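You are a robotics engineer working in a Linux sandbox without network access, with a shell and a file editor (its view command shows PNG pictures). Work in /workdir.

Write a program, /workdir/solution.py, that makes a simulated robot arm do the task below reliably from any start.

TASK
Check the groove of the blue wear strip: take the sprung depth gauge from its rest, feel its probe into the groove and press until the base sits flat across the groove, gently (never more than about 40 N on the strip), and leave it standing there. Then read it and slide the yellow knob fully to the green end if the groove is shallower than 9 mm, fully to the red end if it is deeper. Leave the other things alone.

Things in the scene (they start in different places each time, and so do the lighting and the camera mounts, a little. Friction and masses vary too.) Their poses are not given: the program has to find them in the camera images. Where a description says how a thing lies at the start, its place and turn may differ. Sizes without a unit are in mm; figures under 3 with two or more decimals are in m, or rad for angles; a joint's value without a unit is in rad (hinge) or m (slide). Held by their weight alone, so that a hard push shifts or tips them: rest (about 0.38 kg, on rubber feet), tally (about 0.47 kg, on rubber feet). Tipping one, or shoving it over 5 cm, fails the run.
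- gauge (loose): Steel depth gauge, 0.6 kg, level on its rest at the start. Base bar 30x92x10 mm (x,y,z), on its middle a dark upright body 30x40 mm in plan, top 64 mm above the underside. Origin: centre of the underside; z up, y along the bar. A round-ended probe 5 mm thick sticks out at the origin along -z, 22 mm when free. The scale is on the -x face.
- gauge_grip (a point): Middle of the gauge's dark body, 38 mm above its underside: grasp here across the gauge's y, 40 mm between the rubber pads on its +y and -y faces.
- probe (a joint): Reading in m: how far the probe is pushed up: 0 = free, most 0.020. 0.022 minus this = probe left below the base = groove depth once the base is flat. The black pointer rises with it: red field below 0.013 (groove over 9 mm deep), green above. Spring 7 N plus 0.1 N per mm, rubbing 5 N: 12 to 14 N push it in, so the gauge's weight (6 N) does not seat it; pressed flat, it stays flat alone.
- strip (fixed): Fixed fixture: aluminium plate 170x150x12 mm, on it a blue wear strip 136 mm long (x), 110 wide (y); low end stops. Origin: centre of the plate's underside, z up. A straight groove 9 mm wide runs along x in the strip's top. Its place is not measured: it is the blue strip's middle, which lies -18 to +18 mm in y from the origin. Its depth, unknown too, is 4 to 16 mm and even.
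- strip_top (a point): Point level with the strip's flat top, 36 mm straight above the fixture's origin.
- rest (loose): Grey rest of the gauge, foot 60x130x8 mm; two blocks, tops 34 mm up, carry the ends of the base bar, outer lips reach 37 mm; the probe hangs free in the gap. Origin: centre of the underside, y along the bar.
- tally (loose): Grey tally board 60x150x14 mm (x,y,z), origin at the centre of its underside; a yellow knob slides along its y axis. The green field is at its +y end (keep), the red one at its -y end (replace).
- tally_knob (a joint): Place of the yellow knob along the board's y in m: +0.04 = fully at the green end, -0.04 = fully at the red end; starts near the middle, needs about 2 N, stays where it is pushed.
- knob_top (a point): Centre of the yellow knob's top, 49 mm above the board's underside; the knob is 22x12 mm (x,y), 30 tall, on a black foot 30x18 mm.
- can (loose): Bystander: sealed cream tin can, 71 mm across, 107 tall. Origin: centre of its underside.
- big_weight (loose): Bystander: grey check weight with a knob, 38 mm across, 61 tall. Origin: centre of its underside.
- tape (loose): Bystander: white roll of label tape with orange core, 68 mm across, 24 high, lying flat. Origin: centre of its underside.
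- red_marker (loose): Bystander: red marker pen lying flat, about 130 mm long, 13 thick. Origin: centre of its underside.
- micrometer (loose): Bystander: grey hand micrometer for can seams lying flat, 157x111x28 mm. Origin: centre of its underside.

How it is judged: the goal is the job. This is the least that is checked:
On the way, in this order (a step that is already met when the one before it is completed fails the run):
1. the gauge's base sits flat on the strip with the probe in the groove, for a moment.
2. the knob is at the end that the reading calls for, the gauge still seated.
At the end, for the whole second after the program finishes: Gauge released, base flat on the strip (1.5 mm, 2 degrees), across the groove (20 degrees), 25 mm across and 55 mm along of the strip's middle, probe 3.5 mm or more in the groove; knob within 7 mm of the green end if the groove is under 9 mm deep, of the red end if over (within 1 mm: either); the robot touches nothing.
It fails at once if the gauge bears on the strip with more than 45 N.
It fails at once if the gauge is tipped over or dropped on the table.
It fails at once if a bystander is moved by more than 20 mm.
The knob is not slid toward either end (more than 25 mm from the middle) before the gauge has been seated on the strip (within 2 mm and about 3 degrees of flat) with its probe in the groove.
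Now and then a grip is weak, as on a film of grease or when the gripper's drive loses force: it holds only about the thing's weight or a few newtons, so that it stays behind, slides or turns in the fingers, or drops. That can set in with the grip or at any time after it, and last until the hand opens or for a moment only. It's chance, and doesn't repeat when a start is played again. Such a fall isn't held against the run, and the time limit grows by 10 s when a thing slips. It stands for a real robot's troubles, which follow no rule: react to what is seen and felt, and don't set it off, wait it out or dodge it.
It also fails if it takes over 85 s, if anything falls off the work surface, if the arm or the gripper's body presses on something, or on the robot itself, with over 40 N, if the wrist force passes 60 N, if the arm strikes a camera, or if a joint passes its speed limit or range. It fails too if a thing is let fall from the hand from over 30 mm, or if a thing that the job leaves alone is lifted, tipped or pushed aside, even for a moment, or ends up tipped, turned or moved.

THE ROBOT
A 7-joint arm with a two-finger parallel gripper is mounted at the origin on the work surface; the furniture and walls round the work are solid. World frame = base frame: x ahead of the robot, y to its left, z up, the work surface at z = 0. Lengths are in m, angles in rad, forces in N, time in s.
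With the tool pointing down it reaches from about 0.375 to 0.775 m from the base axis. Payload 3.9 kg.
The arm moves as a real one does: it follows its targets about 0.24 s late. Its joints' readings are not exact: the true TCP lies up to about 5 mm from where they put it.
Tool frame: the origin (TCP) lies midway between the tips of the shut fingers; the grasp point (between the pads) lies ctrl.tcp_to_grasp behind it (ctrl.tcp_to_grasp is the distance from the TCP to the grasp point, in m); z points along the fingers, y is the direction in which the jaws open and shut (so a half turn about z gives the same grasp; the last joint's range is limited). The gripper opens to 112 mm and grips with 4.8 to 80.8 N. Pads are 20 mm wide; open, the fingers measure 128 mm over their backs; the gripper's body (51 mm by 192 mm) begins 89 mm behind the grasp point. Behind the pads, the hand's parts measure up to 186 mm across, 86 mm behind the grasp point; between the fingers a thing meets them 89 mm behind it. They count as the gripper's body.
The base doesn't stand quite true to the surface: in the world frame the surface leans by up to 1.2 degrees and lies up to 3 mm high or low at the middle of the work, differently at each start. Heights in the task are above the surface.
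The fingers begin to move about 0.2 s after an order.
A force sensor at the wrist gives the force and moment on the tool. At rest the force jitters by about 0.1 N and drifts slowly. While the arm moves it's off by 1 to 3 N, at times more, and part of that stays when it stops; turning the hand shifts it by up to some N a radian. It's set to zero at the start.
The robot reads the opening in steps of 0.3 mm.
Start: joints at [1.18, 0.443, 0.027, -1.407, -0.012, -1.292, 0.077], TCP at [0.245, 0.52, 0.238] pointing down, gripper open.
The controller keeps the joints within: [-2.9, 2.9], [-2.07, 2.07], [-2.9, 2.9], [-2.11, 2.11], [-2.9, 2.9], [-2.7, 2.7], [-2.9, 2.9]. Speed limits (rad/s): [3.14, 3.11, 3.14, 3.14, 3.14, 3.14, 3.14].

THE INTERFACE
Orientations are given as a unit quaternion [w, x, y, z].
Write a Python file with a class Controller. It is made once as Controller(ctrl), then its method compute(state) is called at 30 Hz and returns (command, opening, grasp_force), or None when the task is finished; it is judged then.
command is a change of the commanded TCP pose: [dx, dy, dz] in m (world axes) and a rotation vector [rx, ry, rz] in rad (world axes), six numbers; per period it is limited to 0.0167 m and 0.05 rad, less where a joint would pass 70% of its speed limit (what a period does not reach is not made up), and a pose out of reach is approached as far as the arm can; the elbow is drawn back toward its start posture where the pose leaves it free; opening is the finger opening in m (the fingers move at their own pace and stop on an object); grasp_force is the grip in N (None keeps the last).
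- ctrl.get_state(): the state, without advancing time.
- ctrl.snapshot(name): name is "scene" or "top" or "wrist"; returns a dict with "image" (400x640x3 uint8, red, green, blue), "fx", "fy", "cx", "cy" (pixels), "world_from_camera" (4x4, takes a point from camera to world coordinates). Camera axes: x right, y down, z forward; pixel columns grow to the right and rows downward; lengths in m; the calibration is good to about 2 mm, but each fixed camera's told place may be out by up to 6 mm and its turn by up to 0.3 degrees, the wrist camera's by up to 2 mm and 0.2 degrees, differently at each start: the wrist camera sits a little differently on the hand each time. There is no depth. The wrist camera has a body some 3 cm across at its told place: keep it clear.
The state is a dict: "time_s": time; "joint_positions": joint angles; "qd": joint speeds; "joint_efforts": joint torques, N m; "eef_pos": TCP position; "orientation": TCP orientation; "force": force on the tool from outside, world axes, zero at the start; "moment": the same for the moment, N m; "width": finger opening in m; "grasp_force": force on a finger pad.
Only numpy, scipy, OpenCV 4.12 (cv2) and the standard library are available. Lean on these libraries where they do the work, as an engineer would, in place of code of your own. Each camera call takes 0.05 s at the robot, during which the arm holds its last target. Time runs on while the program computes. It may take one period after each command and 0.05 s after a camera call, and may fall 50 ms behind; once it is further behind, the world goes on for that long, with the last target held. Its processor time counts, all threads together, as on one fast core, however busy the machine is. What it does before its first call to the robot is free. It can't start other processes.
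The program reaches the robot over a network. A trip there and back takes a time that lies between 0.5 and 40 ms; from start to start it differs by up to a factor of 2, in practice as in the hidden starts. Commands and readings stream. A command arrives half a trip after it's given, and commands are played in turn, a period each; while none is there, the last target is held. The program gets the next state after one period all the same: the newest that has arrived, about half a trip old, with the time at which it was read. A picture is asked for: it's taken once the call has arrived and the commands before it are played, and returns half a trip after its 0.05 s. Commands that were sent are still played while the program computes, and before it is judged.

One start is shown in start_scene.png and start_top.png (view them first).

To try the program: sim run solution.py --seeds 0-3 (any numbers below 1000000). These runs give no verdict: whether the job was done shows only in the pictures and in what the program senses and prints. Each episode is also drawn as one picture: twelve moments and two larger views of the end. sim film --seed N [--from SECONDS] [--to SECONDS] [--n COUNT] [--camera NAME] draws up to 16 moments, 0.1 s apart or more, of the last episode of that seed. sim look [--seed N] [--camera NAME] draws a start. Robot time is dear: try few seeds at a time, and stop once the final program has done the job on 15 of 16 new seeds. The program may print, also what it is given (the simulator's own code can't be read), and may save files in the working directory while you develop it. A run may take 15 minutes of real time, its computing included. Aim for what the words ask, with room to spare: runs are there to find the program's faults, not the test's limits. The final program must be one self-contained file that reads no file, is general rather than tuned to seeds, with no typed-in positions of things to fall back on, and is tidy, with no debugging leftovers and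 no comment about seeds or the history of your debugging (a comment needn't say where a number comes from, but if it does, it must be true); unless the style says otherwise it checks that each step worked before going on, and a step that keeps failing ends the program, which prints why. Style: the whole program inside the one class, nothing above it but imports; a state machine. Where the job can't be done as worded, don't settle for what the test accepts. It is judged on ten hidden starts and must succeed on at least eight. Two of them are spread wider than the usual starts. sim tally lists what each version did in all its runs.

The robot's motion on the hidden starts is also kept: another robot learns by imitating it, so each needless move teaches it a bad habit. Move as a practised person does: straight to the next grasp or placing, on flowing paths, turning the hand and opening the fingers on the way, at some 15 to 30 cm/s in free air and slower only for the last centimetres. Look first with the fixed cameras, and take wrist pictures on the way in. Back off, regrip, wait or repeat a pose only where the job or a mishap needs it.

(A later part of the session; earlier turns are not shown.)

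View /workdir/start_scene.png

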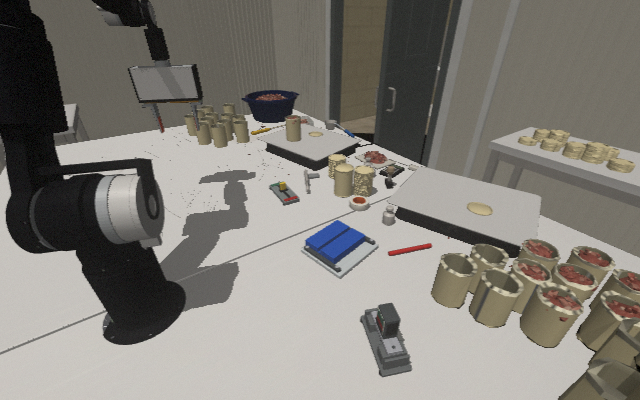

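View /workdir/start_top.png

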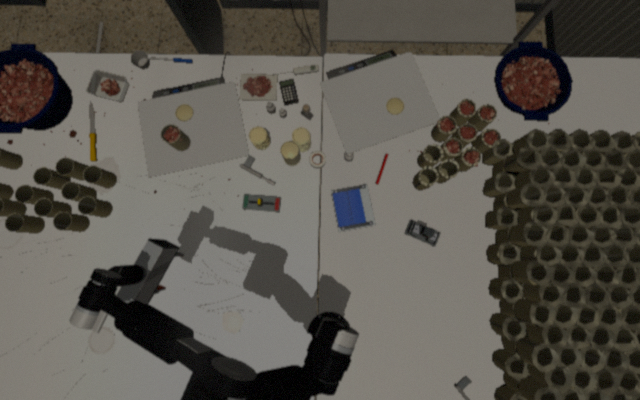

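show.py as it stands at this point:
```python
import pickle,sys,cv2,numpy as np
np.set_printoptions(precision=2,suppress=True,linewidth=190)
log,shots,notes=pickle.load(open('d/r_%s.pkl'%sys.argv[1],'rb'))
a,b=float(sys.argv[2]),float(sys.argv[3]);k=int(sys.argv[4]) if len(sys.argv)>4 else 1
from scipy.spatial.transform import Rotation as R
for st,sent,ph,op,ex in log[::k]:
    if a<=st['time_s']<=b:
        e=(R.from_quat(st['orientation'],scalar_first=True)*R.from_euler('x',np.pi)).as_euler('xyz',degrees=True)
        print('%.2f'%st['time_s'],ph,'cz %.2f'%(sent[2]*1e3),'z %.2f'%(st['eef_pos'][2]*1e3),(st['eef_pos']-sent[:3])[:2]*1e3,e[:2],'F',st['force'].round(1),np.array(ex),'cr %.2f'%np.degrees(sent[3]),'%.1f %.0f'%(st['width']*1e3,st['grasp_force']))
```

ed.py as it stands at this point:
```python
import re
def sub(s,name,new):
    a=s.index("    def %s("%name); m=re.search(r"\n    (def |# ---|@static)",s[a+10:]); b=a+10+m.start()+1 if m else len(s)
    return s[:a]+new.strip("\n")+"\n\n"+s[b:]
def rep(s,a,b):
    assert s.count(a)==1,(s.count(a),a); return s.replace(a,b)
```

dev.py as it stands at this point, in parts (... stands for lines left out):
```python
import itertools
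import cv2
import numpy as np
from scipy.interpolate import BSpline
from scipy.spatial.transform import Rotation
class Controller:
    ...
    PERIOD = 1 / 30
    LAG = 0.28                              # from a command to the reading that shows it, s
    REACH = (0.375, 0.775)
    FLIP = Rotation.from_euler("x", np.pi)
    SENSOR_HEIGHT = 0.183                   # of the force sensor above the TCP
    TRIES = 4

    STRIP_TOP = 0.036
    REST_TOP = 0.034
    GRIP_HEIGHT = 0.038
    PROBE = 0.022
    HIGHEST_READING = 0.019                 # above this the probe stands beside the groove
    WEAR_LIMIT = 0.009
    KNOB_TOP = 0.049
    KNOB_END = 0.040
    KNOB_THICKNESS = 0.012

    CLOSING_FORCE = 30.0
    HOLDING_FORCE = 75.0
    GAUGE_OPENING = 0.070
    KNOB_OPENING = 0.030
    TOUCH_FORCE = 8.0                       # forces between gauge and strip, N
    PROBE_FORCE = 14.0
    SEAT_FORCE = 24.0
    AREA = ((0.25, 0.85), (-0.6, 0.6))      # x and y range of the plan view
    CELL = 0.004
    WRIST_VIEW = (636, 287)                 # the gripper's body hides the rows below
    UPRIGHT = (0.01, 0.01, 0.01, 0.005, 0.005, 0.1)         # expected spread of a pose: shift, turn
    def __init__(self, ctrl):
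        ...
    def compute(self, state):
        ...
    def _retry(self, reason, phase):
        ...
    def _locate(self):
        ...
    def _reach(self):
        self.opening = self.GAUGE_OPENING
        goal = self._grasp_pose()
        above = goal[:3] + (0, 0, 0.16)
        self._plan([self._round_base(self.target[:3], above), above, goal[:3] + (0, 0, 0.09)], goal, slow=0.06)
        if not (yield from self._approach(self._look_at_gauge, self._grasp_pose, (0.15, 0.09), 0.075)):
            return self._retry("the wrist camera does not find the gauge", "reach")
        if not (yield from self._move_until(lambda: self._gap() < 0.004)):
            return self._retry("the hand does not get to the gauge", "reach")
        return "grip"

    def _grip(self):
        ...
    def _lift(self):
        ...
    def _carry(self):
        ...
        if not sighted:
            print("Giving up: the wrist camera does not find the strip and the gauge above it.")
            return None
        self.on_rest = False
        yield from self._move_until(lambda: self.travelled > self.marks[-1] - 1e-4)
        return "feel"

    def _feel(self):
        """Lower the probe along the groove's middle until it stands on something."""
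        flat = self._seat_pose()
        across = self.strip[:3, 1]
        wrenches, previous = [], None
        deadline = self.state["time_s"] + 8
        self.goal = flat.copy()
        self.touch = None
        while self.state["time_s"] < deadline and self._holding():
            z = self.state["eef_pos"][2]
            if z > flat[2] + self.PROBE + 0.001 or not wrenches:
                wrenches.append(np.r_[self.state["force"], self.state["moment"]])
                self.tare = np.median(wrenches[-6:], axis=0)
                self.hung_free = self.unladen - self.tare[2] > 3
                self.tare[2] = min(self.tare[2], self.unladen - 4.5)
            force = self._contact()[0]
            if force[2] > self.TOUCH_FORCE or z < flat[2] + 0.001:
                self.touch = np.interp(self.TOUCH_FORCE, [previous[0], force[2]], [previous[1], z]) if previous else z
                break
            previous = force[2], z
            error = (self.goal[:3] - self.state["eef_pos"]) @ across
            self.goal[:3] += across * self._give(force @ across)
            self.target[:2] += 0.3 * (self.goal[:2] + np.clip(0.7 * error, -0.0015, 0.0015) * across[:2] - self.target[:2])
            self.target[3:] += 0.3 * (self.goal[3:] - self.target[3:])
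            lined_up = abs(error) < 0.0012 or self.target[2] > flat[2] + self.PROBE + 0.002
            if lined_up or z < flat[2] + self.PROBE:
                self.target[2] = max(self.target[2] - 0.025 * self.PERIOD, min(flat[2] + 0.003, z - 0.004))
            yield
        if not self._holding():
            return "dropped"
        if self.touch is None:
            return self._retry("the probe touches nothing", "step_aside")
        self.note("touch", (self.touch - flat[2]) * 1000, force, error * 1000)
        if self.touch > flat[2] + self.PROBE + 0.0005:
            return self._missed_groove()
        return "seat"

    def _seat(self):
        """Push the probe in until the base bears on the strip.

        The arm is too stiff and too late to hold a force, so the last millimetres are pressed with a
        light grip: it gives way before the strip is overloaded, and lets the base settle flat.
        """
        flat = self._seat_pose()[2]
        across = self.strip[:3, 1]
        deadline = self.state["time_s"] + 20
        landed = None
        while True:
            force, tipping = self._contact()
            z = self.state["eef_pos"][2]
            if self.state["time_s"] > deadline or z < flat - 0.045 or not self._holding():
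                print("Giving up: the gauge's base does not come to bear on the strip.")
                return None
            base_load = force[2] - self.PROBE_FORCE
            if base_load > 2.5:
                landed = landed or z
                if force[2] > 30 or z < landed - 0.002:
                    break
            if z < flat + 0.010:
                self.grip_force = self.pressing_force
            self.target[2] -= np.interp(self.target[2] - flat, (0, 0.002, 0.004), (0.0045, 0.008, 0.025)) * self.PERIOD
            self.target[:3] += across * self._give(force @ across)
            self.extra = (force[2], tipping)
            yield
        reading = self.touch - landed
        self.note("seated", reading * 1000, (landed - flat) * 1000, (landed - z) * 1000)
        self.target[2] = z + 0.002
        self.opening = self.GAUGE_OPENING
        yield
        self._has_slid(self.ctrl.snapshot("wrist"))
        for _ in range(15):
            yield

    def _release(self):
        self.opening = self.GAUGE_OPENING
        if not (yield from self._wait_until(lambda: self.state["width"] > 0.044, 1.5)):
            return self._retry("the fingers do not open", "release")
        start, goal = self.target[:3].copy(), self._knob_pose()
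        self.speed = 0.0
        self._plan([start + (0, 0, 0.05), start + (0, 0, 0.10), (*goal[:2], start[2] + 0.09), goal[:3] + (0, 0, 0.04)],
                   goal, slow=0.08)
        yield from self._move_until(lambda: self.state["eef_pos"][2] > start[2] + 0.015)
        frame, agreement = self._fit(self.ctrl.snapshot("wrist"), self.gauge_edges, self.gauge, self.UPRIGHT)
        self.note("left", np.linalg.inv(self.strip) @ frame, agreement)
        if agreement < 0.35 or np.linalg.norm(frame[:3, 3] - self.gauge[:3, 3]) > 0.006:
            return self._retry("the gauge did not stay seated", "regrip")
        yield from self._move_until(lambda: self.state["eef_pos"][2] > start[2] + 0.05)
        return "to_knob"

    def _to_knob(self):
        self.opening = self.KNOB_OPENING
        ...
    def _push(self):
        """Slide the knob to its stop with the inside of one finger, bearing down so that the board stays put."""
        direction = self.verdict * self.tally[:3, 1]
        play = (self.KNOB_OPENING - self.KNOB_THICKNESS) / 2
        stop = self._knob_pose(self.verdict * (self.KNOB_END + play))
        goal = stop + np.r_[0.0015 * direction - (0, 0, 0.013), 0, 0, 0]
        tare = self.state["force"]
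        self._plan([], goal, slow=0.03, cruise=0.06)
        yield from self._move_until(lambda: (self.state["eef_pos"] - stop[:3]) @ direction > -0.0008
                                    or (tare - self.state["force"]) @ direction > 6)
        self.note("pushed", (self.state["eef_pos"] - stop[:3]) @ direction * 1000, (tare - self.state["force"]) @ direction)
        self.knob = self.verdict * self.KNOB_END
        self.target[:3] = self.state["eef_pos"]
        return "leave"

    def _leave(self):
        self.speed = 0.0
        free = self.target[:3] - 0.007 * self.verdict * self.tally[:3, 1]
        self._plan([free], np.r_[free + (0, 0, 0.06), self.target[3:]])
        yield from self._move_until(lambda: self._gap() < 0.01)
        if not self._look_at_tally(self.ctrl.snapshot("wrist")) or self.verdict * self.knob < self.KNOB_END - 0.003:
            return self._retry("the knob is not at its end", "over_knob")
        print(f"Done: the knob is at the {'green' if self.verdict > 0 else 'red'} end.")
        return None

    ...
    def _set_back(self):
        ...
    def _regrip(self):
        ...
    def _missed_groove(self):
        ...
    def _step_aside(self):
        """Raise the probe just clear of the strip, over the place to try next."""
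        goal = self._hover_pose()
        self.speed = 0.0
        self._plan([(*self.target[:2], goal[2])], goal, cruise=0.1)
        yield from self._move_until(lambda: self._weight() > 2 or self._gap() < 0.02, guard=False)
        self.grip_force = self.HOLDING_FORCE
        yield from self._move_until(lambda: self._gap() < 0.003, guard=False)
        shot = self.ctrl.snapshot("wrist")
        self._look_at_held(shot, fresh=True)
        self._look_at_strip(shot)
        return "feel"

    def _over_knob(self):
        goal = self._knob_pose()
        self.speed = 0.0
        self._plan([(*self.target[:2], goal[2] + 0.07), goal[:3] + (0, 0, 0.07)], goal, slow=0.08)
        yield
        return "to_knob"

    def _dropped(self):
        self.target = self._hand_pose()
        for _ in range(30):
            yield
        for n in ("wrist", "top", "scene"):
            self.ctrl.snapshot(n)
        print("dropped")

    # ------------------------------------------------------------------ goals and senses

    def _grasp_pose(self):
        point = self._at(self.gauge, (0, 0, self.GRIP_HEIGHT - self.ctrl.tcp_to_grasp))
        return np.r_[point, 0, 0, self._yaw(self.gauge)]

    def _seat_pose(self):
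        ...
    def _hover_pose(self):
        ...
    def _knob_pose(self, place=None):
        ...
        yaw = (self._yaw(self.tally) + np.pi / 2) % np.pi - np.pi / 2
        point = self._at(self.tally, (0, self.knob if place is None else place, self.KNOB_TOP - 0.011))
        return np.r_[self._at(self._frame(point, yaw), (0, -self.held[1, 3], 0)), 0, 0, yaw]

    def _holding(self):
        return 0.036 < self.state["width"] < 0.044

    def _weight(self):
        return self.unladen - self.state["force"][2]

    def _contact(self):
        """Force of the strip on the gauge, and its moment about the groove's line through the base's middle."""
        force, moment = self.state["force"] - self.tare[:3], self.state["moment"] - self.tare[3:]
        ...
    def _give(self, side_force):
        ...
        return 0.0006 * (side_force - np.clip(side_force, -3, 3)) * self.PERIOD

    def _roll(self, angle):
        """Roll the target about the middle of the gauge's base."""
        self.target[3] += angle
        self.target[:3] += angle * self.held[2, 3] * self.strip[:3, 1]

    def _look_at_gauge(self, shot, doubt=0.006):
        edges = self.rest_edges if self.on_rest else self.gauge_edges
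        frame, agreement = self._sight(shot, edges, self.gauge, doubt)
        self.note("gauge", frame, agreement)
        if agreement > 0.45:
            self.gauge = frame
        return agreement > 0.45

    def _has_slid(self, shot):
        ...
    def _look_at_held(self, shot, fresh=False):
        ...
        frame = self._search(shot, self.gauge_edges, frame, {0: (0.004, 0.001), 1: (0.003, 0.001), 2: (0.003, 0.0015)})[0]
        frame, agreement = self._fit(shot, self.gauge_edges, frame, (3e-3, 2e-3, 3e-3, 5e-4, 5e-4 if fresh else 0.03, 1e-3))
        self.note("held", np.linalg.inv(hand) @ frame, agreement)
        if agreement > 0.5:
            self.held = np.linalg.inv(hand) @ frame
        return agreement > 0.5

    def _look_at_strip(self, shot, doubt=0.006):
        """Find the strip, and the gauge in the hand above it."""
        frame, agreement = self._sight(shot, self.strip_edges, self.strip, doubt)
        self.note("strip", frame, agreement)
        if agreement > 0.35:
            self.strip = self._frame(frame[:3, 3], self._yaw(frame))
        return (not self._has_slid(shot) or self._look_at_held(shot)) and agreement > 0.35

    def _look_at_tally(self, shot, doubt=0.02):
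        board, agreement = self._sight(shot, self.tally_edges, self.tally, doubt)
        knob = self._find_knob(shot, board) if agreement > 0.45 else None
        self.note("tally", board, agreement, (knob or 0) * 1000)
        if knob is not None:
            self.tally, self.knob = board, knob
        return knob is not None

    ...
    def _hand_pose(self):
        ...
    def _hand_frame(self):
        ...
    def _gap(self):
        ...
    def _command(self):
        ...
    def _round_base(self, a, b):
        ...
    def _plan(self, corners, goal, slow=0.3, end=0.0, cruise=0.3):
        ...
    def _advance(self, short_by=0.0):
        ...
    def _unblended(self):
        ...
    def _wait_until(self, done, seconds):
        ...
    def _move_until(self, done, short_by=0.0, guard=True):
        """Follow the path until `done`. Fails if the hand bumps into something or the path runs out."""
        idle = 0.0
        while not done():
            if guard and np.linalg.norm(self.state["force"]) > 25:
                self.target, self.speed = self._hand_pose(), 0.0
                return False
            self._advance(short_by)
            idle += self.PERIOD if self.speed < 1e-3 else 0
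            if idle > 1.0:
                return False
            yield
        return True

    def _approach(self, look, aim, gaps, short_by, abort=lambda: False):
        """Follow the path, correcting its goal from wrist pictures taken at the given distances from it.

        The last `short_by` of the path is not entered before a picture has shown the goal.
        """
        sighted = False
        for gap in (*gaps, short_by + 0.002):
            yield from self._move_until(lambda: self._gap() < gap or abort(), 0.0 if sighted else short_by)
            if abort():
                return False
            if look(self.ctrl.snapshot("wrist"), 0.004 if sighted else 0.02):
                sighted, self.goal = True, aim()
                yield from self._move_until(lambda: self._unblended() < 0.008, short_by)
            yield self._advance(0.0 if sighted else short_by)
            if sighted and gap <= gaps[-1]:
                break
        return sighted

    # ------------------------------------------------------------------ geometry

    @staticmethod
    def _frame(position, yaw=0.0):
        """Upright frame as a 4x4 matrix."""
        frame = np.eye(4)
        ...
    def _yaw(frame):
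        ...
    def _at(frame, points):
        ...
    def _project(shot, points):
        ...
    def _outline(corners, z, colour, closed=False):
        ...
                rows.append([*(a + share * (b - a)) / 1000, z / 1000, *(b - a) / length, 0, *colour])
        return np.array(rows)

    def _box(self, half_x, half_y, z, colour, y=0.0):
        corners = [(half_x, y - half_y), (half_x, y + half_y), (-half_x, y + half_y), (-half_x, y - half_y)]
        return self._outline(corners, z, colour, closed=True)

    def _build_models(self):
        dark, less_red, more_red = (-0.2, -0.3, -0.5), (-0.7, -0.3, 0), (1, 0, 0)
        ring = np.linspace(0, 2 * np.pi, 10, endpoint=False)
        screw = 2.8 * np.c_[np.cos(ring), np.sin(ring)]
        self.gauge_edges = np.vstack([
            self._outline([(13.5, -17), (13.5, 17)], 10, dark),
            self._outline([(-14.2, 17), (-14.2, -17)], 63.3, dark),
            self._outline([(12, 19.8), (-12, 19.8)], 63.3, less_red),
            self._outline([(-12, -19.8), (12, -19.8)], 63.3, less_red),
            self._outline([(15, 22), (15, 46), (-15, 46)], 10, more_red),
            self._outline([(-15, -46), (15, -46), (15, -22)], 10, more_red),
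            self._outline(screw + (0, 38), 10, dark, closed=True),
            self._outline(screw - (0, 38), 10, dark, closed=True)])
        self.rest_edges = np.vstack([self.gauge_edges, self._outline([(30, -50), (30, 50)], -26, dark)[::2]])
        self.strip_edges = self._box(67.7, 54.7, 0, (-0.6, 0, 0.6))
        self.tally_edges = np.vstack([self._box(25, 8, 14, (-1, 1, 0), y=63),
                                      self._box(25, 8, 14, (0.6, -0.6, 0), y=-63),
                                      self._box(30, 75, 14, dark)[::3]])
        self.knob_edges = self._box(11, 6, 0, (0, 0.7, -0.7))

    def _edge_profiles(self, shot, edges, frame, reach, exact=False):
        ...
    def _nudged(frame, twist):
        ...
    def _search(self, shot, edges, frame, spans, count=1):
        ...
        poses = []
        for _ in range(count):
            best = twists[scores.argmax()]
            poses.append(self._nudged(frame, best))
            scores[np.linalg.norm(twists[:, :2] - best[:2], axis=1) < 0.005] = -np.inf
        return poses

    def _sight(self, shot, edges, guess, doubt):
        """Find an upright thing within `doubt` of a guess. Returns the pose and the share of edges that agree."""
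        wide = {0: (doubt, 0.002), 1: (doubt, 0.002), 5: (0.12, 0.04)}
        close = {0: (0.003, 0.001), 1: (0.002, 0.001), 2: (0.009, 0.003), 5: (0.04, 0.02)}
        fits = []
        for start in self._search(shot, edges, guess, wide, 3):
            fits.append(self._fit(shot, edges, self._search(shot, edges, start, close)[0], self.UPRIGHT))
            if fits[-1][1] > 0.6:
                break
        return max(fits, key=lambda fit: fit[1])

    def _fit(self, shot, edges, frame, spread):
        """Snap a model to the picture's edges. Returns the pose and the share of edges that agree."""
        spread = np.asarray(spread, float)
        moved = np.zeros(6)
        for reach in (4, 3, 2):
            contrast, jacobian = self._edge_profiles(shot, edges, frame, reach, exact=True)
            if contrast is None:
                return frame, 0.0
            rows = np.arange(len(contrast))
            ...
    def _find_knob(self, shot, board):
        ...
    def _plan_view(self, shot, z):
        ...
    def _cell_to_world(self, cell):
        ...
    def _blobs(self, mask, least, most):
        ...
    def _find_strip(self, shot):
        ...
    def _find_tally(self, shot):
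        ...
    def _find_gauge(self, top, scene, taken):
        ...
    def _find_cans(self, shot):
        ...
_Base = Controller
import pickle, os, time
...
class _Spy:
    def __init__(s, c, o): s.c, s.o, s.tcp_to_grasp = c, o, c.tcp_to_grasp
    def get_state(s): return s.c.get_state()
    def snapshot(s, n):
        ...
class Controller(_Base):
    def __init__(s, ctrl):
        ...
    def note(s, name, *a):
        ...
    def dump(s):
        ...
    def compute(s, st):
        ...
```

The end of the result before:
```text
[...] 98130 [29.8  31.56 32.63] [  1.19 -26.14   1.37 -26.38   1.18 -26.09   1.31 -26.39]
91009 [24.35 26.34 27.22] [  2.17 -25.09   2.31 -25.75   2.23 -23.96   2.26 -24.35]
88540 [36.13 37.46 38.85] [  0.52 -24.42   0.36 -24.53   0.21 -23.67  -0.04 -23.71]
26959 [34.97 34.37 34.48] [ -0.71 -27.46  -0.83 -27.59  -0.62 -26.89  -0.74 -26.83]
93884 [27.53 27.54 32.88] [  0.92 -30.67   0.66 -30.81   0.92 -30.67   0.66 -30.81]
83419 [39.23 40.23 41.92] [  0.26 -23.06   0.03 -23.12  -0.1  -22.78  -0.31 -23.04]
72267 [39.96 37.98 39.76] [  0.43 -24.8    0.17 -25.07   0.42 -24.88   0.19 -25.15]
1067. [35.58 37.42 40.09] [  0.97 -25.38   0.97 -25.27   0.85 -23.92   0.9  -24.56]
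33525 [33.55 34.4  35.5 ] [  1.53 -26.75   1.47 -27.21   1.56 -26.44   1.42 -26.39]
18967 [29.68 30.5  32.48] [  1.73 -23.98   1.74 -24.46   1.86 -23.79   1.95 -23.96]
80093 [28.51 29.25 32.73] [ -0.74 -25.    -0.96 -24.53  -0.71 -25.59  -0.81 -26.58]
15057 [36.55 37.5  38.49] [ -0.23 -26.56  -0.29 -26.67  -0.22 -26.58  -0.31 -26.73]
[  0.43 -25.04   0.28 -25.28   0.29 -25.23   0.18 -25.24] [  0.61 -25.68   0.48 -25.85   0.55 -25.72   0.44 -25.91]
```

```bash
cd /workdir; python3 show.py 75328 7.0 8.3 1 | cut -c1-125; python3 show.py 75328 10.5 10.8 1 | cut -c1-125;  python3 show.py 1067 7.3 8.0 1 | cut -c1-125
```

```text
7.02 feel cz 69.42 z 76.97 [0.22 0.36] [ 0.01 -0.08] F [ 0.7  0.2 -6.2] [0 0] cr -0.00 40.0 11
7.05 feel cz 68.59 z 76.15 [0.23 0.4 ] [ 0.01 -0.08] F [ 0.7  0.3 -6.3] [0 0] cr -0.00 40.0 11
7.08 feel cz 67.75 z 75.33 [0.23 0.42] [ 0.01 -0.08] F [ 0.1  0.3 -5.1] [0 0] cr -0.00 40.0 11
7.12 seat cz 66.92 z 74.77 [0.37 0.35] [-0.   -0.09] F [-1.1  0.9  6.4] [12.4   0.12] cr -0.00 40.0 11
7.15 seat cz 66.09 z 74.39 [0.54 0.29] [-0.   -0.11] F [-1.6  1.5  6.7] [12.68  0.1 ] cr -0.00 40.0 11
7.18 seat cz 65.25 z 73.93 [0.59 0.28] [-0.   -0.11] F [-2.   1.4  6.6] [12.57  0.11] cr -0.00 40.0 11
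7.22 seat cz 64.42 z 73.30 [0.6  0.28] [ 0.   -0.12] F [-1.9  1.4  6.4] [12.44  0.13] cr -0.00 40.0 11
7.25 seat cz 63.62 z 72.57 [0.61 0.29] [ 0.01 -0.13] F [-1.8  1.   6.1] [12.14  0.21] cr -0.00 40.0 11
7.28 seat cz 62.98 z 71.78 [0.61 0.3 ] [ 0.01 -0.13] F [-1.6  1.1  6.1] [12.1   0.18] cr -0.00 40.0 11
7.32 seat cz 62.48 z 70.97 [0.63 0.31] [ 0.01 -0.14] F [-1.9  1.3  6.1] [12.13  0.15] cr -0.00 40.0 11
7.35 seat cz 62.09 z 70.15 [0.64 0.31] [ 0.01 -0.14] F [-2.1  1.3  6.9] [12.9   0.17] cr -0.00 40.0 11
7.38 seat cz 61.77 z 69.33 [0.66 0.32] [ 0.01 -0.14] F [-1.9  1.5  7.1] [13.11  0.12] cr -0.00 40.0 11
7.42 seat cz 61.53 z 68.53 [0.66 0.33] [ 0.01 -0.14] F [-1.7  1.   7. ] [13.    0.22] cr -0.00 40.0 11
7.45 seat cz 61.33 z 67.77 [0.68 0.34] [ 0.01 -0.14] F [-1.9  1.3  7. ] [13.01  0.18] cr -0.00 40.0 11
7.48 seat cz 61.13 z 67.05 [0.68 0.34] [ 0.01 -0.14] F [-1.8  1.3  7. ] [12.99  0.2 ] cr -0.00 40.0 11
7.52 seat cz 60.93 z 66.41 [0.69 0.35] [ 0.01 -0.14] F [-1.9  1.3  7.4] [13.41  0.19] cr -0.00 40.0 11
7.55 seat cz 60.73 z 65.83 [0.7  0.35] [ 0.01 -0.14] F [-1.7  1.3  7. ] [12.97  0.18] cr -0.00 40.0 11
7.58 seat cz 60.53 z 65.32 [0.71 0.36] [ 0.01 -0.14] F [-1.7  1.5  6.8] [12.83  0.15] cr -0.00 40.0 11
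7.62 seat cz 60.33 z 64.88 [0.72 0.36] [ 0.01 -0.14] F [-1.5  1.2  7. ] [12.97  0.2 ] cr -0.00 40.0 11
7.65 seat cz 60.13 z 64.49 [0.73 0.37] [ 0.01 -0.14] F [-1.5  1.2  7.2] [13.19  0.21] cr -0.00 40.0 11
7.68 seat cz 59.93 z 64.17 [0.77 0.35] [ 0.01 -0.15] F [-2.1  1.3 10.8] [16.85  0.22] cr -0.00 40.0 11
7.72 seat cz 59.73 z 64.06 [1.04 0.28] [ 0.01 -0.18] F [-2.8  2.2 14.9] [20.94  0.22] cr -0.00 40.0 11
7.75 seat cz 59.53 z 64.04 [1.06 0.27] [ 0.01 -0.18] F [-4.   2.5 18.8] [24.78  0.26] cr -0.00 40.0 11
7.78 seat cz 59.33 z 64.00 [1.1  0.26] [ 0.01 -0.17] F [-4.6  2.8 21.6] [27.57  0.32] cr -0.00 40.0 11
7.82 seat cz 59.13 z 63.96 [1.15 0.25] [ 0.01 -0.17] F [-4.2  2.6 22.8] [28.84  0.37] cr -0.00 40.0 11
7.85 seat cz 58.93 z 63.87 [1.23 0.23] [ 0.01 -0.18] F [-4.4  2.8 22.7] [28.69  0.31] cr -0.00 40.0 11
7.88 seat cz 58.73 z 63.75 [1.34 0.21] [ 0.01 -0.19] F [-4.4  2.7 23.1] [29.11  0.34] cr -0.00 40.0 11
7.92 seat cz 58.53 z 63.60 [1.42 0.19] [ 0.01 -0.21] F [-4.6  2.7 22.9] [28.93  0.35] cr -0.00 40.0 11
7.95 seat cz 58.33 z 63.45 [1.5  0.18] [ 0.01 -0.22] F [-4.4  2.6 23. ] [28.96  0.34] cr -0.00 40.0 11
7.98 seat cz 65.31 z 63.31 [1.57 0.16] [ 0.01 -0.24] F [-4.3  2.7 22.8] [28.96  0.34] cr -0.00 40.0 11
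8.02 regrip cz 65.31 z 63.16 [1.63 0.15] [ 0.01 -0.25] F [-4.2  2.7 23.1] [28.96  0.34] cr -0.00 40.0 11
8.12 regrip cz 65.31 z 62.91 [1.75 0.11] [ 0.   -0.25] F [-5.   3.2 25.1] [28.96  0.34] cr -0.00 39.7 30
8.16 regrip cz 65.31 z 62.90 [1.77 0.1 ] [-0.   -0.24] F [-6.4  3.8 28. ] [28.96  0.34] cr -0.00 39.7 30
8.19 regrip cz 65.31 z 62.89 [1.77 0.1 ] [-0.01 -0.24] F [-6.4  4.  29.3] [28.96  0.34] cr -0.00 39.7 30
8.22 regrip cz 65.31 z 62.49 [1.58 0.1 ] [-0.02 -0.2 ] F [-0.7  0.5 -1.3] [28.96  0.34] cr -0.00 40.6 0
8.26 regrip cz 65.31 z 62.53 [1.54 0.04] [-0.02 -0.2 ] F [ 1.4 -0.3  1.9] [28.96  0.34] cr -0.00 43.3 0
8.29 regrip cz 65.31 z 62.36 [ 1.4  -0.02] [-0.03 -0.18] F [-0.6  0.1 -0.5] [28.96  0.34] cr -0.00 46.7 0
10.53 feel cz 72.64 z 81.78 [0.84 0.25] [ 0.03 -0.22] F [-0.1  0.2 -6.1] [28.96  0.34] cr 0.00 40.0 11
10.56 feel cz 71.80 z 80.62 [0.7  0.25] [ 0.02 -0.18] F [-0.   0.6 -5.9] [28.96  0.34] cr 0.00 40.0 11
10.59 feel cz 70.97 z 79.52 [0.59 0.24] [ 0.01 -0.16] F [-0.2  0.2 -6.4] [28.96  0.34] cr 0.00 40.0 11
10.62 feel cz 70.82 z 78.48 [0.51 0.24] [ 0.01 -0.14] F [-0.5 -0.1 -5.5] [28.96  0.34] cr 0.00 40.0 11
10.66 seat cz 69.98 z 77.81 [0.68 0.16] [ 0.   -0.15] F [-0.8  0.9  6.8] [12.59  0.03] cr 0.00 40.0 11
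10.69 seat cz 69.33 z 77.32 [0.86 0.13] [-0.   -0.16] F [-1.5  1.2  6.4] [12.15 -0.02] cr 0.00 40.0 11
10.72 seat cz 68.81 z 76.75 [0.86 0.13] [ 0.   -0.16] F [-1.8  1.3  6. ] [11.74 -0.04] cr 0.00 40.0 11
10.76 seat cz 68.40 z 76.08 [0.85 0.15] [ 0.   -0.17] F [-1.6  1.7  6.2] [11.94 -0.12] cr 0.00 40.0 11
10.79 seat cz 68.08 z 75.38 [0.84 0.16] [ 0.   -0.17] F [-1.9  1.5  6. ] [11.78 -0.06] cr 0.00 40.0 11
7.30 seat cz 60.68 z 64.36 [0.6  0.31] [-0.01 -0.13] F [-1.9  1.3  6.8] [12.31  0.1 ] cr -0.00 40.0 11
7.33 seat cz 60.48 z 64.13 [0.6  0.32] [-0.01 -0.13] F [-1.8  1.4  6.8] [12.28  0.08] cr -0.00 40.0 11
7.37 seat cz 60.28 z 63.91 [0.6  0.32] [-0.01 -0.13] F [-2.   1.   6.9] [12.33  0.16] cr -0.00 40.0 11
7.40 seat cz 60.08 z 63.79 [0.61 0.28] [-0.01 -0.13] F [-2.6  1.1 11.9] [17.35  0.3 ] cr -0.00 40.0 11
7.43 seat cz 59.88 z 63.74 [0.68 0.24] [-0.02 -0.13] F [-2.8  1.1 13.3] [18.71  0.38] cr -0.00 40.0 11
7.47 seat cz 59.68 z 63.69 [0.71 0.22] [-0.02 -0.13] F [-3.5  1.3 16.2] [21.64  0.39] cr -0.00 40.0 11
7.50 seat cz 59.48 z 63.66 [0.73 0.21] [-0.02 -0.12] F [-4.   1.8 19.3] [24.74  0.29] cr -0.00 40.0 11
7.53 seat cz 59.28 z 63.60 [0.75 0.22] [-0.02 -0.12] F [-4.1  1.9 20.1] [25.54  0.3 ] cr -0.00 40.0 11
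7.57 seat cz 59.08 z 63.51 [0.84 0.24] [-0.02 -0.13] F [-4.5  1.8 19.9] [25.33  0.31] cr -0.00 40.0 11
7.60 seat cz 58.88 z 63.39 [0.92 0.25] [-0.02 -0.14] F [-4.5  1.6 20.2] [25.65  0.33] cr -0.00 40.0 11
7.63 seat cz 58.68 z 63.27 [0.98 0.27] [-0.02 -0.16] F [-4.4  1.9 20.4] [25.83  0.29] cr -0.00 40.0 11
7.67 seat cz 58.48 z 63.13 [1.04 0.28] [-0.02 -0.17] F [-4.1  1.7 20.4] [25.85  0.33] cr -0.00 40.0 11
7.70 seat cz 58.28 z 63.01 [1.11 0.3 ] [-0.02 -0.18] F [-4.5  1.7 20.2] [25.66  0.32] cr -0.00 40.0 11
7.73 seat cz 64.88 z 62.88 [1.16 0.31] [-0.02 -0.19] F [-4.6  1.4 20.3] [25.66  0.32] cr -0.00 40.0 11
7.77 release cz 64.88 z 62.76 [1.22 0.32] [-0.02 -0.2 ] F [-4.3  1.8 20.5] [25.66  0.32] cr -0.00 40.0 11
7.87 release cz 64.88 z 62.54 [1.32 0.34] [-0.03 -0.21] F [-4.6  2.  20.2] [25.66  0.32] cr -0.00 40.0 11
7.90 release cz 64.88 z 62.52 [1.36 0.33] [-0.03 -0.2 ] F [-4.8  2.1 21.2] [25.66  0.32] cr -0.00 40.0 11
7.93 release cz 64.88 z 62.51 [1.38 0.32] [-0.04 -0.2 ] F [-5.4  2.5 22.9] [25.66  0.32] cr -0.00 40.0 11
7.97 release cz 64.88 z 62.31 [1.44 0.28] [-0.05 -0.2 ] F [1.3 0.4 0.3] [25.66  0.32] cr -0.00 40.3 0
8.00 release cz 64.88 z 62.33 [1.45 0.18] [-0.06 -0.2 ] F [ 0.7 -0.4  1.5] [25.66  0.32] cr -0.00 42.7 0
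```

```bash
cd /workdir; python3 - <<'E'
from ed import *
s=open('vis.part').read()
a=s.index("    def _build_models");b=s.index("        self.strip_edges")
s=s[:a]+'''    def _build_models(self):
        dark, less_red, more_red = (-0.2, -0.3, -0.5), (-0.7, -0.3, 0), (1, 0, 0)
        ring = np.linspace(0, 2 * np.pi, 14, endpoint=False)
        screw = 2.8 * np.c_[np.cos(ring), np.sin(ring)]
        body_foot = self._outline([(13.5, -17), (13.5, 17)], 10, dark)
        body_back = self._outline([(-14.2, 17), (-14.2, -17)], 63.3, dark)
        body_sides = [self._outline([(12, 19.8), (-12, 19.8)], 63.3, less_red),
                      self._outline([(-12, -19.8), (12, -19.8)], 63.3, less_red)]
        bar_ends = [self._outline([(15, 22), (15, 46), (-15, 46)], 10, more_red),
                    self._outline([(-15, -46), (15, -46), (15, -22)], 10, more_red)]
        screws = [self._outline(screw + (0, y), 10, dark, closed=True) for y in (38, -38)]
        rest_foot = self._outline([(30, -50), (30, 50)], -26, dark)[::2]
        self.gauge_edges = np.vstack([body_foot, body_back, *bar_ends, *screws])
        self.held_edges = np.vstack([self.gauge_edges, *body_sides])
        self.rest_edges = np.vstack([self.gauge_edges, rest_foot])
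'''+s[b:]
s=sub(s,'_sight','''
    def _sight(self, shot, edges, guess, doubt):
        """Find an upright thing within `doubt` of a guess. Returns the pose and the share of edges that agree."""
        close = {0: (0.003, 0.001), 1: (0.003, 0.001), 5: (0.04, 0.02)}
        starts = [guess]
        if doubt > self.SIGHTED:
            starts = self._search(shot, edges, guess, {0: (doubt, 0.002), 1: (doubt, 0.002), 5: (0.12, 0.04)}, 3)
            close[2] = (0.009, 0.003)
        fits = []
        for start in starts:
            fits.append(self._fit(shot, edges, self._search(shot, edges, start, close)[0], self.UPRIGHT))
            if fits[-1][1] > 0.6:
                break
        return max(fits, key=lambda fit: fit[1])
''')
open('vis.part','w').write(s)

s=open('head.part').read()
s=rep(s,"    UPRIGHT = ","    UNSIGHTED, SIGHTED = 0.02, 0.004        # doubt about a place before and after a wrist picture\n    UPRIGHT = ")
s=rep(s,"    WEAR_LIMIT = 0.009\n","    UNFELT_TRAVEL = 0.0006                  # of the probe, found by touching the strip's top and the groove's floor\n    WEAR_LIMIT = 0.009\n")
s=sub(s,'_feel','''
    def _feel(self):
        """Lower the probe over the groove's middle, yielding to its walls, until the probe stands on something."""
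        self.goal = self._seat_pose()
        flat = self.goal[2]
        clear = flat + self.PROBE + 0.002
        across = self.strip[:3, 1]
        deadline = self.state["time_s"] + 8
        wrenches, last = [], (0.0, self.state["eef_pos"][2])
        while True:
            z = self.state["eef_pos"][2]
            if not self._holding():
                return "dropped"
            if self.state["time_s"] > deadline:
                return self._retry("the hand does not get the probe to the groove", "step_aside")
            if z > clear or not wrenches:
                wrenches.append(np.r_[self.state["force"], self.state["moment"]])
                self.tare = np.median(wrenches[-6:], axis=0)
                self.trusted = self.unladen - self.tare[2] > 3 and abs(self.goal[4]) < np.radians(2)
                self.tare[2] = min(self.tare[2], self.unladen - 4.5)
            force, _ = self._contact()
            if force[2] > self.TOUCH_FORCE or z < flat:
                break
            last = force[2], z
            self.goal[:3] += across * self._give(force @ across)
            error = (self.goal[:3] - self.state["eef_pos"]) @ across
            aim = self.goal + np.r_[np.clip(0.7 * error, -0.0015, 0.0015) * across, 0, 0, 0]
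            height = self.target[2]
            if abs(error) < 0.0012 or height > clear or z < flat + self.PROBE:
                height = max(height - 0.025 * self.PERIOD, min(flat + 0.003, z - 0.004))
            self.target += 0.3 * (aim - self.target)
            self.target[2] = height
            yield
        self.touch = np.interp(self.TOUCH_FORCE, (last[0], force[2]), (last[1], z)) if z >= flat else z
        self.grip_force = self.PRESSING_FORCE
        self.note("touch", (self.touch - flat) * 1000, force)
        if self.touch > flat + self.PROBE + 0.0005:
            self.target[2] = z
            yield
            shot = self.ctrl.snapshot("wrist")
            if self._has_slid(shot):
                self._look_at_held(shot)
            if self.touch > self._seat_pose()[2] + self.PROBE + 0.0005:
                return self._missed_groove()
        return "seat"
''')
s=sub(s,'_seat','''
    def _seat(self):
        """Push the probe in until the base lies flat, and take the reading.

        The arm is too stiff and too late to hold a force. The light grip does it instead: it gives way
        before the strip is overloaded, and lets the base settle on both its ends.
        """
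        flat = self._seat_pose()[2]
        across = self.strip[:3, 1]
        deadline = self.state["time_s"] + 20
        landed, probe_moment = None, self._contact()[1]
        while True:
            force, moment = self._contact()
            z = self.state["eef_pos"][2]
            if self.state["time_s"] > deadline or z < flat - 0.045 or not self._holding():
                return self._give_up("the gauge's base does not come to bear on the strip")
            base_load = force[2] - self.PROBE_FORCE
            slid_down = z < flat - 0.006
            if base_load > 2.5:
                landed = landed or z
                level = self.trusted and base_load > 6 and abs(moment - probe_moment) < 0.022 * base_load
                settled = z < landed - (0.0008 if self.trusted else 0.003)
                if level or settled or slid_down or force[2] > self.MOST_FORCE:
                    break
            elif base_load < 0.5:
                landed = None
                probe_moment += 0.2 * (moment - probe_moment)
            speed = np.interp(self.target[2] - flat, (-0.012, -0.008, 0, 0.003), (0.004, 0.006, 0.006, 0.025))
            self.target[2] -= speed * self.PERIOD
            self.target[:3] += across * self._give(force @ across)
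            self.extra = (force[2], moment - probe_moment)
            yield
        # While the base settles about the end that landed first, its middle sinks about half as far as the hand.
        reading = self.touch - landed + min(landed - z, 0.001) / 2 + self.UNFELT_TRAVEL
        self.note("seated", reading * 1000, (landed - flat) * 1000, (landed - z) * 1000, moment - probe_moment)
        self.target[2] = z + (0.006 if slid_down else 0.002)
        if reading > self.HIGHEST_READING and not slid_down:
            return self._missed_groove()
        self.opening = self.GAUGE_OPENING
        self.gauge = self._frame(self._at(self._hand_frame(), self.held[:3, 3]), self._yaw(self.strip))
        self.gauge[2, 3] = self.strip[2, 3]
        yield
        if slid_down or not self.trusted or self._has_slid(self.ctrl.snapshot("wrist"), landed):
            return self._retry("the gauge slid in the fingers, which spoils the reading", "regrip")
        depth = self.PROBE - reading
        self.verdict = 1 if depth < self.WEAR_LIMIT else -1
        print(f"Reading {1000 * reading:.1f} mm: the groove is {1000 * depth:.1f} mm deep.")
        return "release"
''')
s=rep(s,"HIGHEST_READING = 0.019 ","HIGHEST_READING = 0.0193")
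s=sub(s,'_has_slid','''
    def _has_slid(self, shot, landed=None):
        """Whether the gauge has moved in the fingers: by now, or by the hand's height `landed` if given."""
        hand = shot["world_from_camera"] @ self.camera_from_hand
        if landed is not None:
            hand[2, 3] = landed
        expected = hand @ self.held
        frame, agreement = self._fit(shot, self.held_edges, expected, (1e-5, 5e-4, 5e-3, 1e-4, 1e-4, 1e-4))
        self.note("slid?", (frame[2, 3] - expected[2, 3]) * 1000, agreement)
        return agreement < 0.45 or abs(frame[2, 3] - expected[2, 3]) > 0.0012
''')
s=rep(s,"self._search(shot, self.gauge_edges, hand @ start, spans)","self._search(shot, self.held_edges, hand @ start, spans)")
s=rep(s,"self._fit(shot, self.gauge_edges, frame, (2e-3","self._fit(shot, self.held_edges, frame, (2e-3")
s=rep(s,"def _look_at_gauge(self, shot, doubt=0.006)","def _look_at_gauge(self, shot, doubt)")
s=rep(s,"def _look_at_strip(self, shot, doubt=0.006)","def _look_at_strip(self, shot, doubt)")
s=rep(s,"def _look_at_tally(self, shot, doubt=0.02)","def _look_at_tally(self, shot, doubt)")
s=rep(s,'self._look_at_tally(self.ctrl.snapshot("wrist"))','self._look_at_tally(self.ctrl.snapshot("wrist"), self.UNSIGHTED)')
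s=rep(s,"self._look_at_strip(shot)","self._look_at_strip(shot, self.SIGHTED)")
s=rep(s,'self._look_at_gauge(self.ctrl.snapshot("wrist"), 0.025)','self._look_at_gauge(self.ctrl.snapshot("wrist"), self.UNSIGHTED)')
s=rep(s,'self._look_at_gauge(self.ctrl.snapshot("wrist")) else','self._look_at_gauge(self.ctrl.snapshot("wrist"), self.SIGHTED) else')
s=rep(s,'''        self.opening, self.grip_force = self.GAUGE_OPENING, self.CLOSING_FORCE
''','''        self.opening = self.GAUGE_OPENING
''')
s=sub(s,'_dropped','''
    def _dropped(self):
        """The fingers have shut on nothing. Only a gauge that fell back on its rest still stands."""
        self.target = self._hand_pose()
        yield
        if self.on_rest and np.linalg.norm(self.target[:2] - self.gauge[:2, 3]) < 0.04:
            return self._retry("the gauge slipped out of the fingers", "over_gauge")
        return self._give_up("the gauge fell out of the fingers away from its rest")
''')
s=sub(s,'_approach','''
    def _approach(self, look, aim, gaps, short_by, abort=lambda: False):
        """Follow the path, correcting its goal from wrist pictures taken at the given distances from it.

        The last `short_by` of the path is not entered before a picture has shown the goal.
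        """
        sighted = False
        for gap in (*gaps, short_by + 0.002):
            yield from self._move_until(lambda: self._gap() < gap or abort(), 0.0 if sighted else short_by)
            if abort() or self._bumped():
                return False
            if look(self.ctrl.snapshot("wrist"), self.SIGHTED if sighted else self.UNSIGHTED):
                sighted, self.goal = True, aim()
                yield from self._move_until(lambda: self._unblended() < 0.008, short_by)
            yield self._advance(0.0 if sighted else short_by)
            if sighted and gap <= gaps[-1]:
                break
        return sighted
''')
s=rep(s,'''if guard and np.linalg.norm(self.state["force"]) > 25:''','''if guard and self._bumped():''')
s=rep(s,'''    def _weight(self):''','''    def _bumped(self):
        return np.linalg.norm(self.state["force"]) > 25

    def _weight(self):''')
s=rep(s,"0.0015 * direction - (0, 0, 0.013)","0.004 * direction - (0, 0, 0.013)")
s=rep(s,"@ direction > -0.0008","@ direction > 0.0015")
s=rep(s,"self.KNOB_END - 0.003","self.KNOB_END - 0.0035")
open('head.part','w').write(s)
E
cat head.part vis.part hook.part > dev.py; sim run dev.py --seeds 18,19,23,26,29-32 | grep -v "drawn\|carry slid? -\?0\.[0-5]\|printed\|to_knob\|weight"| sed 's/peaks.*limit)//'
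```

```text
seed 18: ran (18.35 s)
  : {'wrist_N': 25.05, 'joint_speed': 0.31}
    1.91 reach gauge [359.9 324.7  36.5   0.   -0.2 -18.8] 0.66
    2.32 reach gauge [360.2 326.7  40.    0.   -0.4 -19.3] 0.61
    3.89 lift held [ -1.9   0.1 -30.7   0.   -0.    0. ] 0.71
    5.38 carry strip [496.4 -43.8  40.1   0.   -0.1  -3. ] 0.74
    5.92 carry strip [495.2 -42.5  38.5  -0.   -0.   -2.9] 0.59
    7.06 feel touch 15.66 [-1.31  1.2  12.15]
    8.39 seat seated 17.5 -1.08 0.33 -0.12
    8.43 seat slid? 1.47 0.7
    8.4 s: the gauge slid in the fingers, which spoils the reading; trying again.
    8.83 regrip gauge [497.7 -42.4  42.1   0.   -0.2  -3.8] 0.51
    10.04 step_aside held 0 0.5
    10.04 step_aside strip [495.4 -42.   40.1  -0.    0.3  -2.5] 0.75
    10.04 step_aside slid? 0.06 0.51
    10.82 feel touch 18.41 [-0.12  0.57 12.51]
    11.82 seat seated 17.42 1.67 0.14 -0.14
    11.86 seat slid? -0.3 0.67
    Reading 17.4 mm: the groove is 4.6 mm deep.
    12.57 release left [ 0.9  0.1 -0.3  0.  -0.2  0.3] 0.66
    16.19 push pushed 1.88 2.81
    16.96 leave tally [ 311.5 -356.9    2.3    0.2    0.1  -23.6] 0.68 40.98
    Done: the knob is at the green end.
    /workdir/d/r_57246.pkl
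seed 19: ran (13.84 s)
  : {'wrist_N': 23.54, 'joint_speed': 0.29}
    1.73 reach gauge [446.2 296.9  34.9   0.   -0.3   3. ] 0.88
    2.14 reach gauge [445.6 299.1  36.8   0.   -0.6   3.1] 0.9
    3.71 lift held [ -0.3   1.5 -24.6   0.   -0.    0. ] 0.77
    5.17 carry strip [551.3 -77.6  39.   -0.3  -0.2 -12.6] 0.78
    5.75 carry strip [550.  -75.5  33.6   0.   -0.  -12.5] 0.54
    7.08 feel touch 13.4 [-0.84  0.66 12.  ]
    7.72 seat seated 11.58 2.43 0.02 0.13
    7.75 seat slid? 0.68 0.83
    Reading 11.6 mm: the groove is 10.4 mm deep.
    8.46 release left [ 1.2  0.3  3.4  0.  -0.2 -0.3] 0.89
    11.77 push pushed 1.85 4.15
    12.47 leave tally [ 496.1 -269.1    1.1    0.1    0.1   -0.9] 0.73 -39.85
    Done: the knob is at the red end.
    /workdir/d/r_75328.pkl
seed 23: ran (18.66 s)
  : {'wrist_N': 23.6, 'joint_speed': 0.38}
    3.21 reach gauge [ 527.  -186.9   39.5    0.    -0.   -20.5] 0.91
    3.62 reach gauge [ 527.6 -186.4   40.5    0.     0.   -20.7] 0.96
    5.19 lift held [  2.2   0.2 -23.3  -0.   -0.   -0. ] 0.91
    6.28 carry strip [495.4  63.8  38.   -0.    0.1  -1. ] 0.62
    6.82 carry strip [496.2  63.   40.2  -0.    0.1  -1. ] 0.66
    8.39 feel touch 6.18 [-1.53  0.17 10.74]
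    9.36 seat seated 6.91 0.18 0.61 -0.21
    9.39 seat slid? 0.32 0.87
    Reading 6.9 mm: the groove is 15.1 mm deep.
    10.10 release left [ 1.  -0.5 -0.1  0.  -0.2 -0. ] 0.94
    13.61 push pushed 1.97 1.68
    14.31 leave tally [513.1 264.6   5.8  -0.1  -0.1 -23.9] 0.68 -35.43
    14.3 s: the knob is not at its end; trying again.
    16.54 push pushed 1.52 4.04
    17.27 leave tally [511.  259.9   5.9  -0.1  -0.2 -24.3] 0.71 -38.48
    Done: the knob is at the red end.
    /workdir/d/r_83419.pkl
seed 26: ran (14.26 s)
  : {'wrist_N': 14.84, 'joint_speed': 0.35}
    2.31 reach gauge [561.9 213.8  27.8   0.   -0.2 -28.7] 0.57
    2.72 reach gauge [560.6 215.5  27.2   0.   -0.4 -28.7] 0.75
    4.29 lift held [  0.5   0.9 -19.4  -0.   -0.   -0. ] 0.78
    5.51 carry strip [442.  -56.9  37.4   0.    0.1 -12.5] 0.64
    6.08 carry strip [441.4 -55.4  32.9   0.    0.  -12.6] 0.58
    7.22 feel touch 18.07 [-1.42  1.64 12.26]
    8.03 seat seated 16.9 1.77 0.0 -0.12
    8.06 seat slid? 0.17 0.93
    Reading 16.9 mm: the groove is 5.1 mm deep.
    8.78 release left [ 0.9 -0.4  4.8  0.  -0.2 -0.8] 0.81
    12.18 push pushed 1.92 1.27
    12.88 leave tally [ 388.6 -294.1    5.5    0.1    0.2    2.1] 0.69 39.75
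    Done: the knob is at the green end.
    /workdir/d/r_93884.pkl
seed 29: ran (15.62 s)
  : {'wrist_N': 25.26, 'joint_speed': 0.41}
    3.54 reach gauge [ 433.9 -318.9   39.2   -0.     0.     9.1] 0.8
    3.98 reach gauge [ 435.  -316.4   40.5   -0.     0.1    9.2] 0.78
    5.57 lift held [  1.7   0.  -22.2  -0.   -0.   -0. ] 0.85
    6.81 carry strip [465.  -21.3  39.7  -0.1   0.1  -6.4] 0.64
    7.36 carry strip [465.7 -23.4  37.7   0.    0.1  -6.2] 0.67
    8.80 feel touch 11.33 [-0.85  0.72 10.37]
    9.67 seat seated 11.03 1.25 0.69 -0.26
    9.70 seat slid? -0.11 0.72
    Reading 11.0 mm: the groove is 11.0 mm deep.
    10.41 release left [ 1.7 -0.6  2.3 -0.   0.1  0.4] 0.9
    13.53 push pushed 1.84 3.68
    14.23 leave tally [428.4 149.1   3.7  -0.    0.1 -25.5] 0.69 -38.79
    Done: the knob is at the red end.
    /workdir/d/r_8769.pkl
seed 30: ran (18.16 s)
  : {'wrist_N': 24.82, 'joint_speed': 0.21}
    1.96 reach gauge [432.5 210.8  28.8   0.   -0.2   2. ] 0.73
    2.38 reach gauge [431.6 212.4  28.1   0.   -0.4   2.2] 0.82
    3.99 lift held [ -0.7   0.2 -26.3  -0.    0.    0. ] 0.77
    5.17 carry strip [491.1 -83.3  36.4   0.   -0.    2.9] 0.79
    5.76 carry strip [489.7 -81.8  33.4  -0.   -0.    3. ] 0.57
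    7.01 feel touch 14.09 [-1.16  0.14 10.23]
    8.14 seat seated 15.09 -0.26 0.27 -0.2
    8.18 seat slid? 1.39 0.87
    8.2 s: the gauge slid in the fingers, which spoils the reading; trying again.
    8.59 regrip gauge [492.1 -81.7  35.8   0.   -0.1   2. ] 0.73
    9.93 step_aside held [  0.2   0.3 -28.8  -0.   -0.    0. ] 0.77
    9.93 step_aside strip [489.3 -81.3  35.3  -0.    0.1   3.1] 0.72
    9.93 step_aside slid? 0.02 0.78
    10.82 feel touch 12.86 [-1.7   0.16  8.95]
    12.02 seat seated 14.87 -1.34 0.14 -0.13
    12.05 seat slid? 0.47 0.89
    Reading 14.9 mm: the groove is 7.1 mm deep.
    12.76 release left [ 1.8 -0.7  0.  -0.   0.1 -0.2] 0.93
    16.03 push pushed 1.52 4.46
    16.77 leave tally [ 440.1 -277.6    4.7    0.1    0.1   -4.5] 0.73 41.16
    Done: the knob is at the green end.
    /workdir/d/r_55944.pkl
seed 31: ran (15.45 s)
  : {'wrist_N': 22.64, 'joint_speed': 0.35}
    3.33 reach gauge [ 568.  -235.8   33.4    0.    -0.1   20.7] 0.81
    3.77 reach gauge [ 568.8 -234.6   34.8    0.    -0.3   20.6] 0.75
    5.33 lift held [  1.6  -1.2 -24.2  -0.   -0.   -0. ] 0.91
    6.20 carry strip [550.3 -39.   36.9  -0.2   0.1  -0.5] 0.87
    6.73 carry strip [551.3 -39.5  37.6   0.    0.   -0.6] 0.67
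    8.43 feel touch 9.43 [-1.98  0.85 12.53]
    9.27 seat seated 9.75 0.32 0.09 0.12
    9.30 seat slid? 0.31 0.91
    Reading 9.7 mm: the groove is 12.3 mm deep.
    10.00 release left [ 0.9 -0.7 -0.9  0.  -0.1 -0.2] 0.94
    13.38 push pushed 1.85 2.62
    14.07 leave tally [516.7 213.2   6.6   0.    0.2   8.7] 0.75 -38.92
    Done: the knob is at the red end.
    /workdir/d/r_52616.pkl
seed 32: ran (13.7 s)
  : {'wrist_N': 21.6, 'joint_speed': 0.17}
    2.11 reach gauge [564.3 205.2  32.7  -0.   -0.   13.5] 0.82
    2.55 reach gauge [563.5 206.9  32.8   0.    0.   13.9] 0.89
    4.16 lift held [  1.6   0.7 -20.4  -0.   -0.   -0. ] 0.81
    5.11 carry strip [497.1 -32.1  39.8   0.    0.   -5.3] 0.58
    5.69 carry strip [497.5 -30.7  36.6   0.    0.   -4.9] 0.55
    7.13 feel touch 8.99 [-1.    0.04 10.12]
    7.67 seat seated 8.05 1.55 0.0 -0.01
    7.70 seat slid? 0.26 0.96
    Reading 8.0 mm: the groove is 14.0 mm deep.
    8.41 release left [ 1.5 -0.4  2.9  0.   0.  -0.3] 0.94
    11.62 push pushed 1.72 2.95
    12.32 leave tally [ 431.  -240.6    6.2    0.     0.2   -9.7] 0.75 -39.66
    Done: the knob is at the red end.
    /workdir/d/r_91022.pkl
8 run
```

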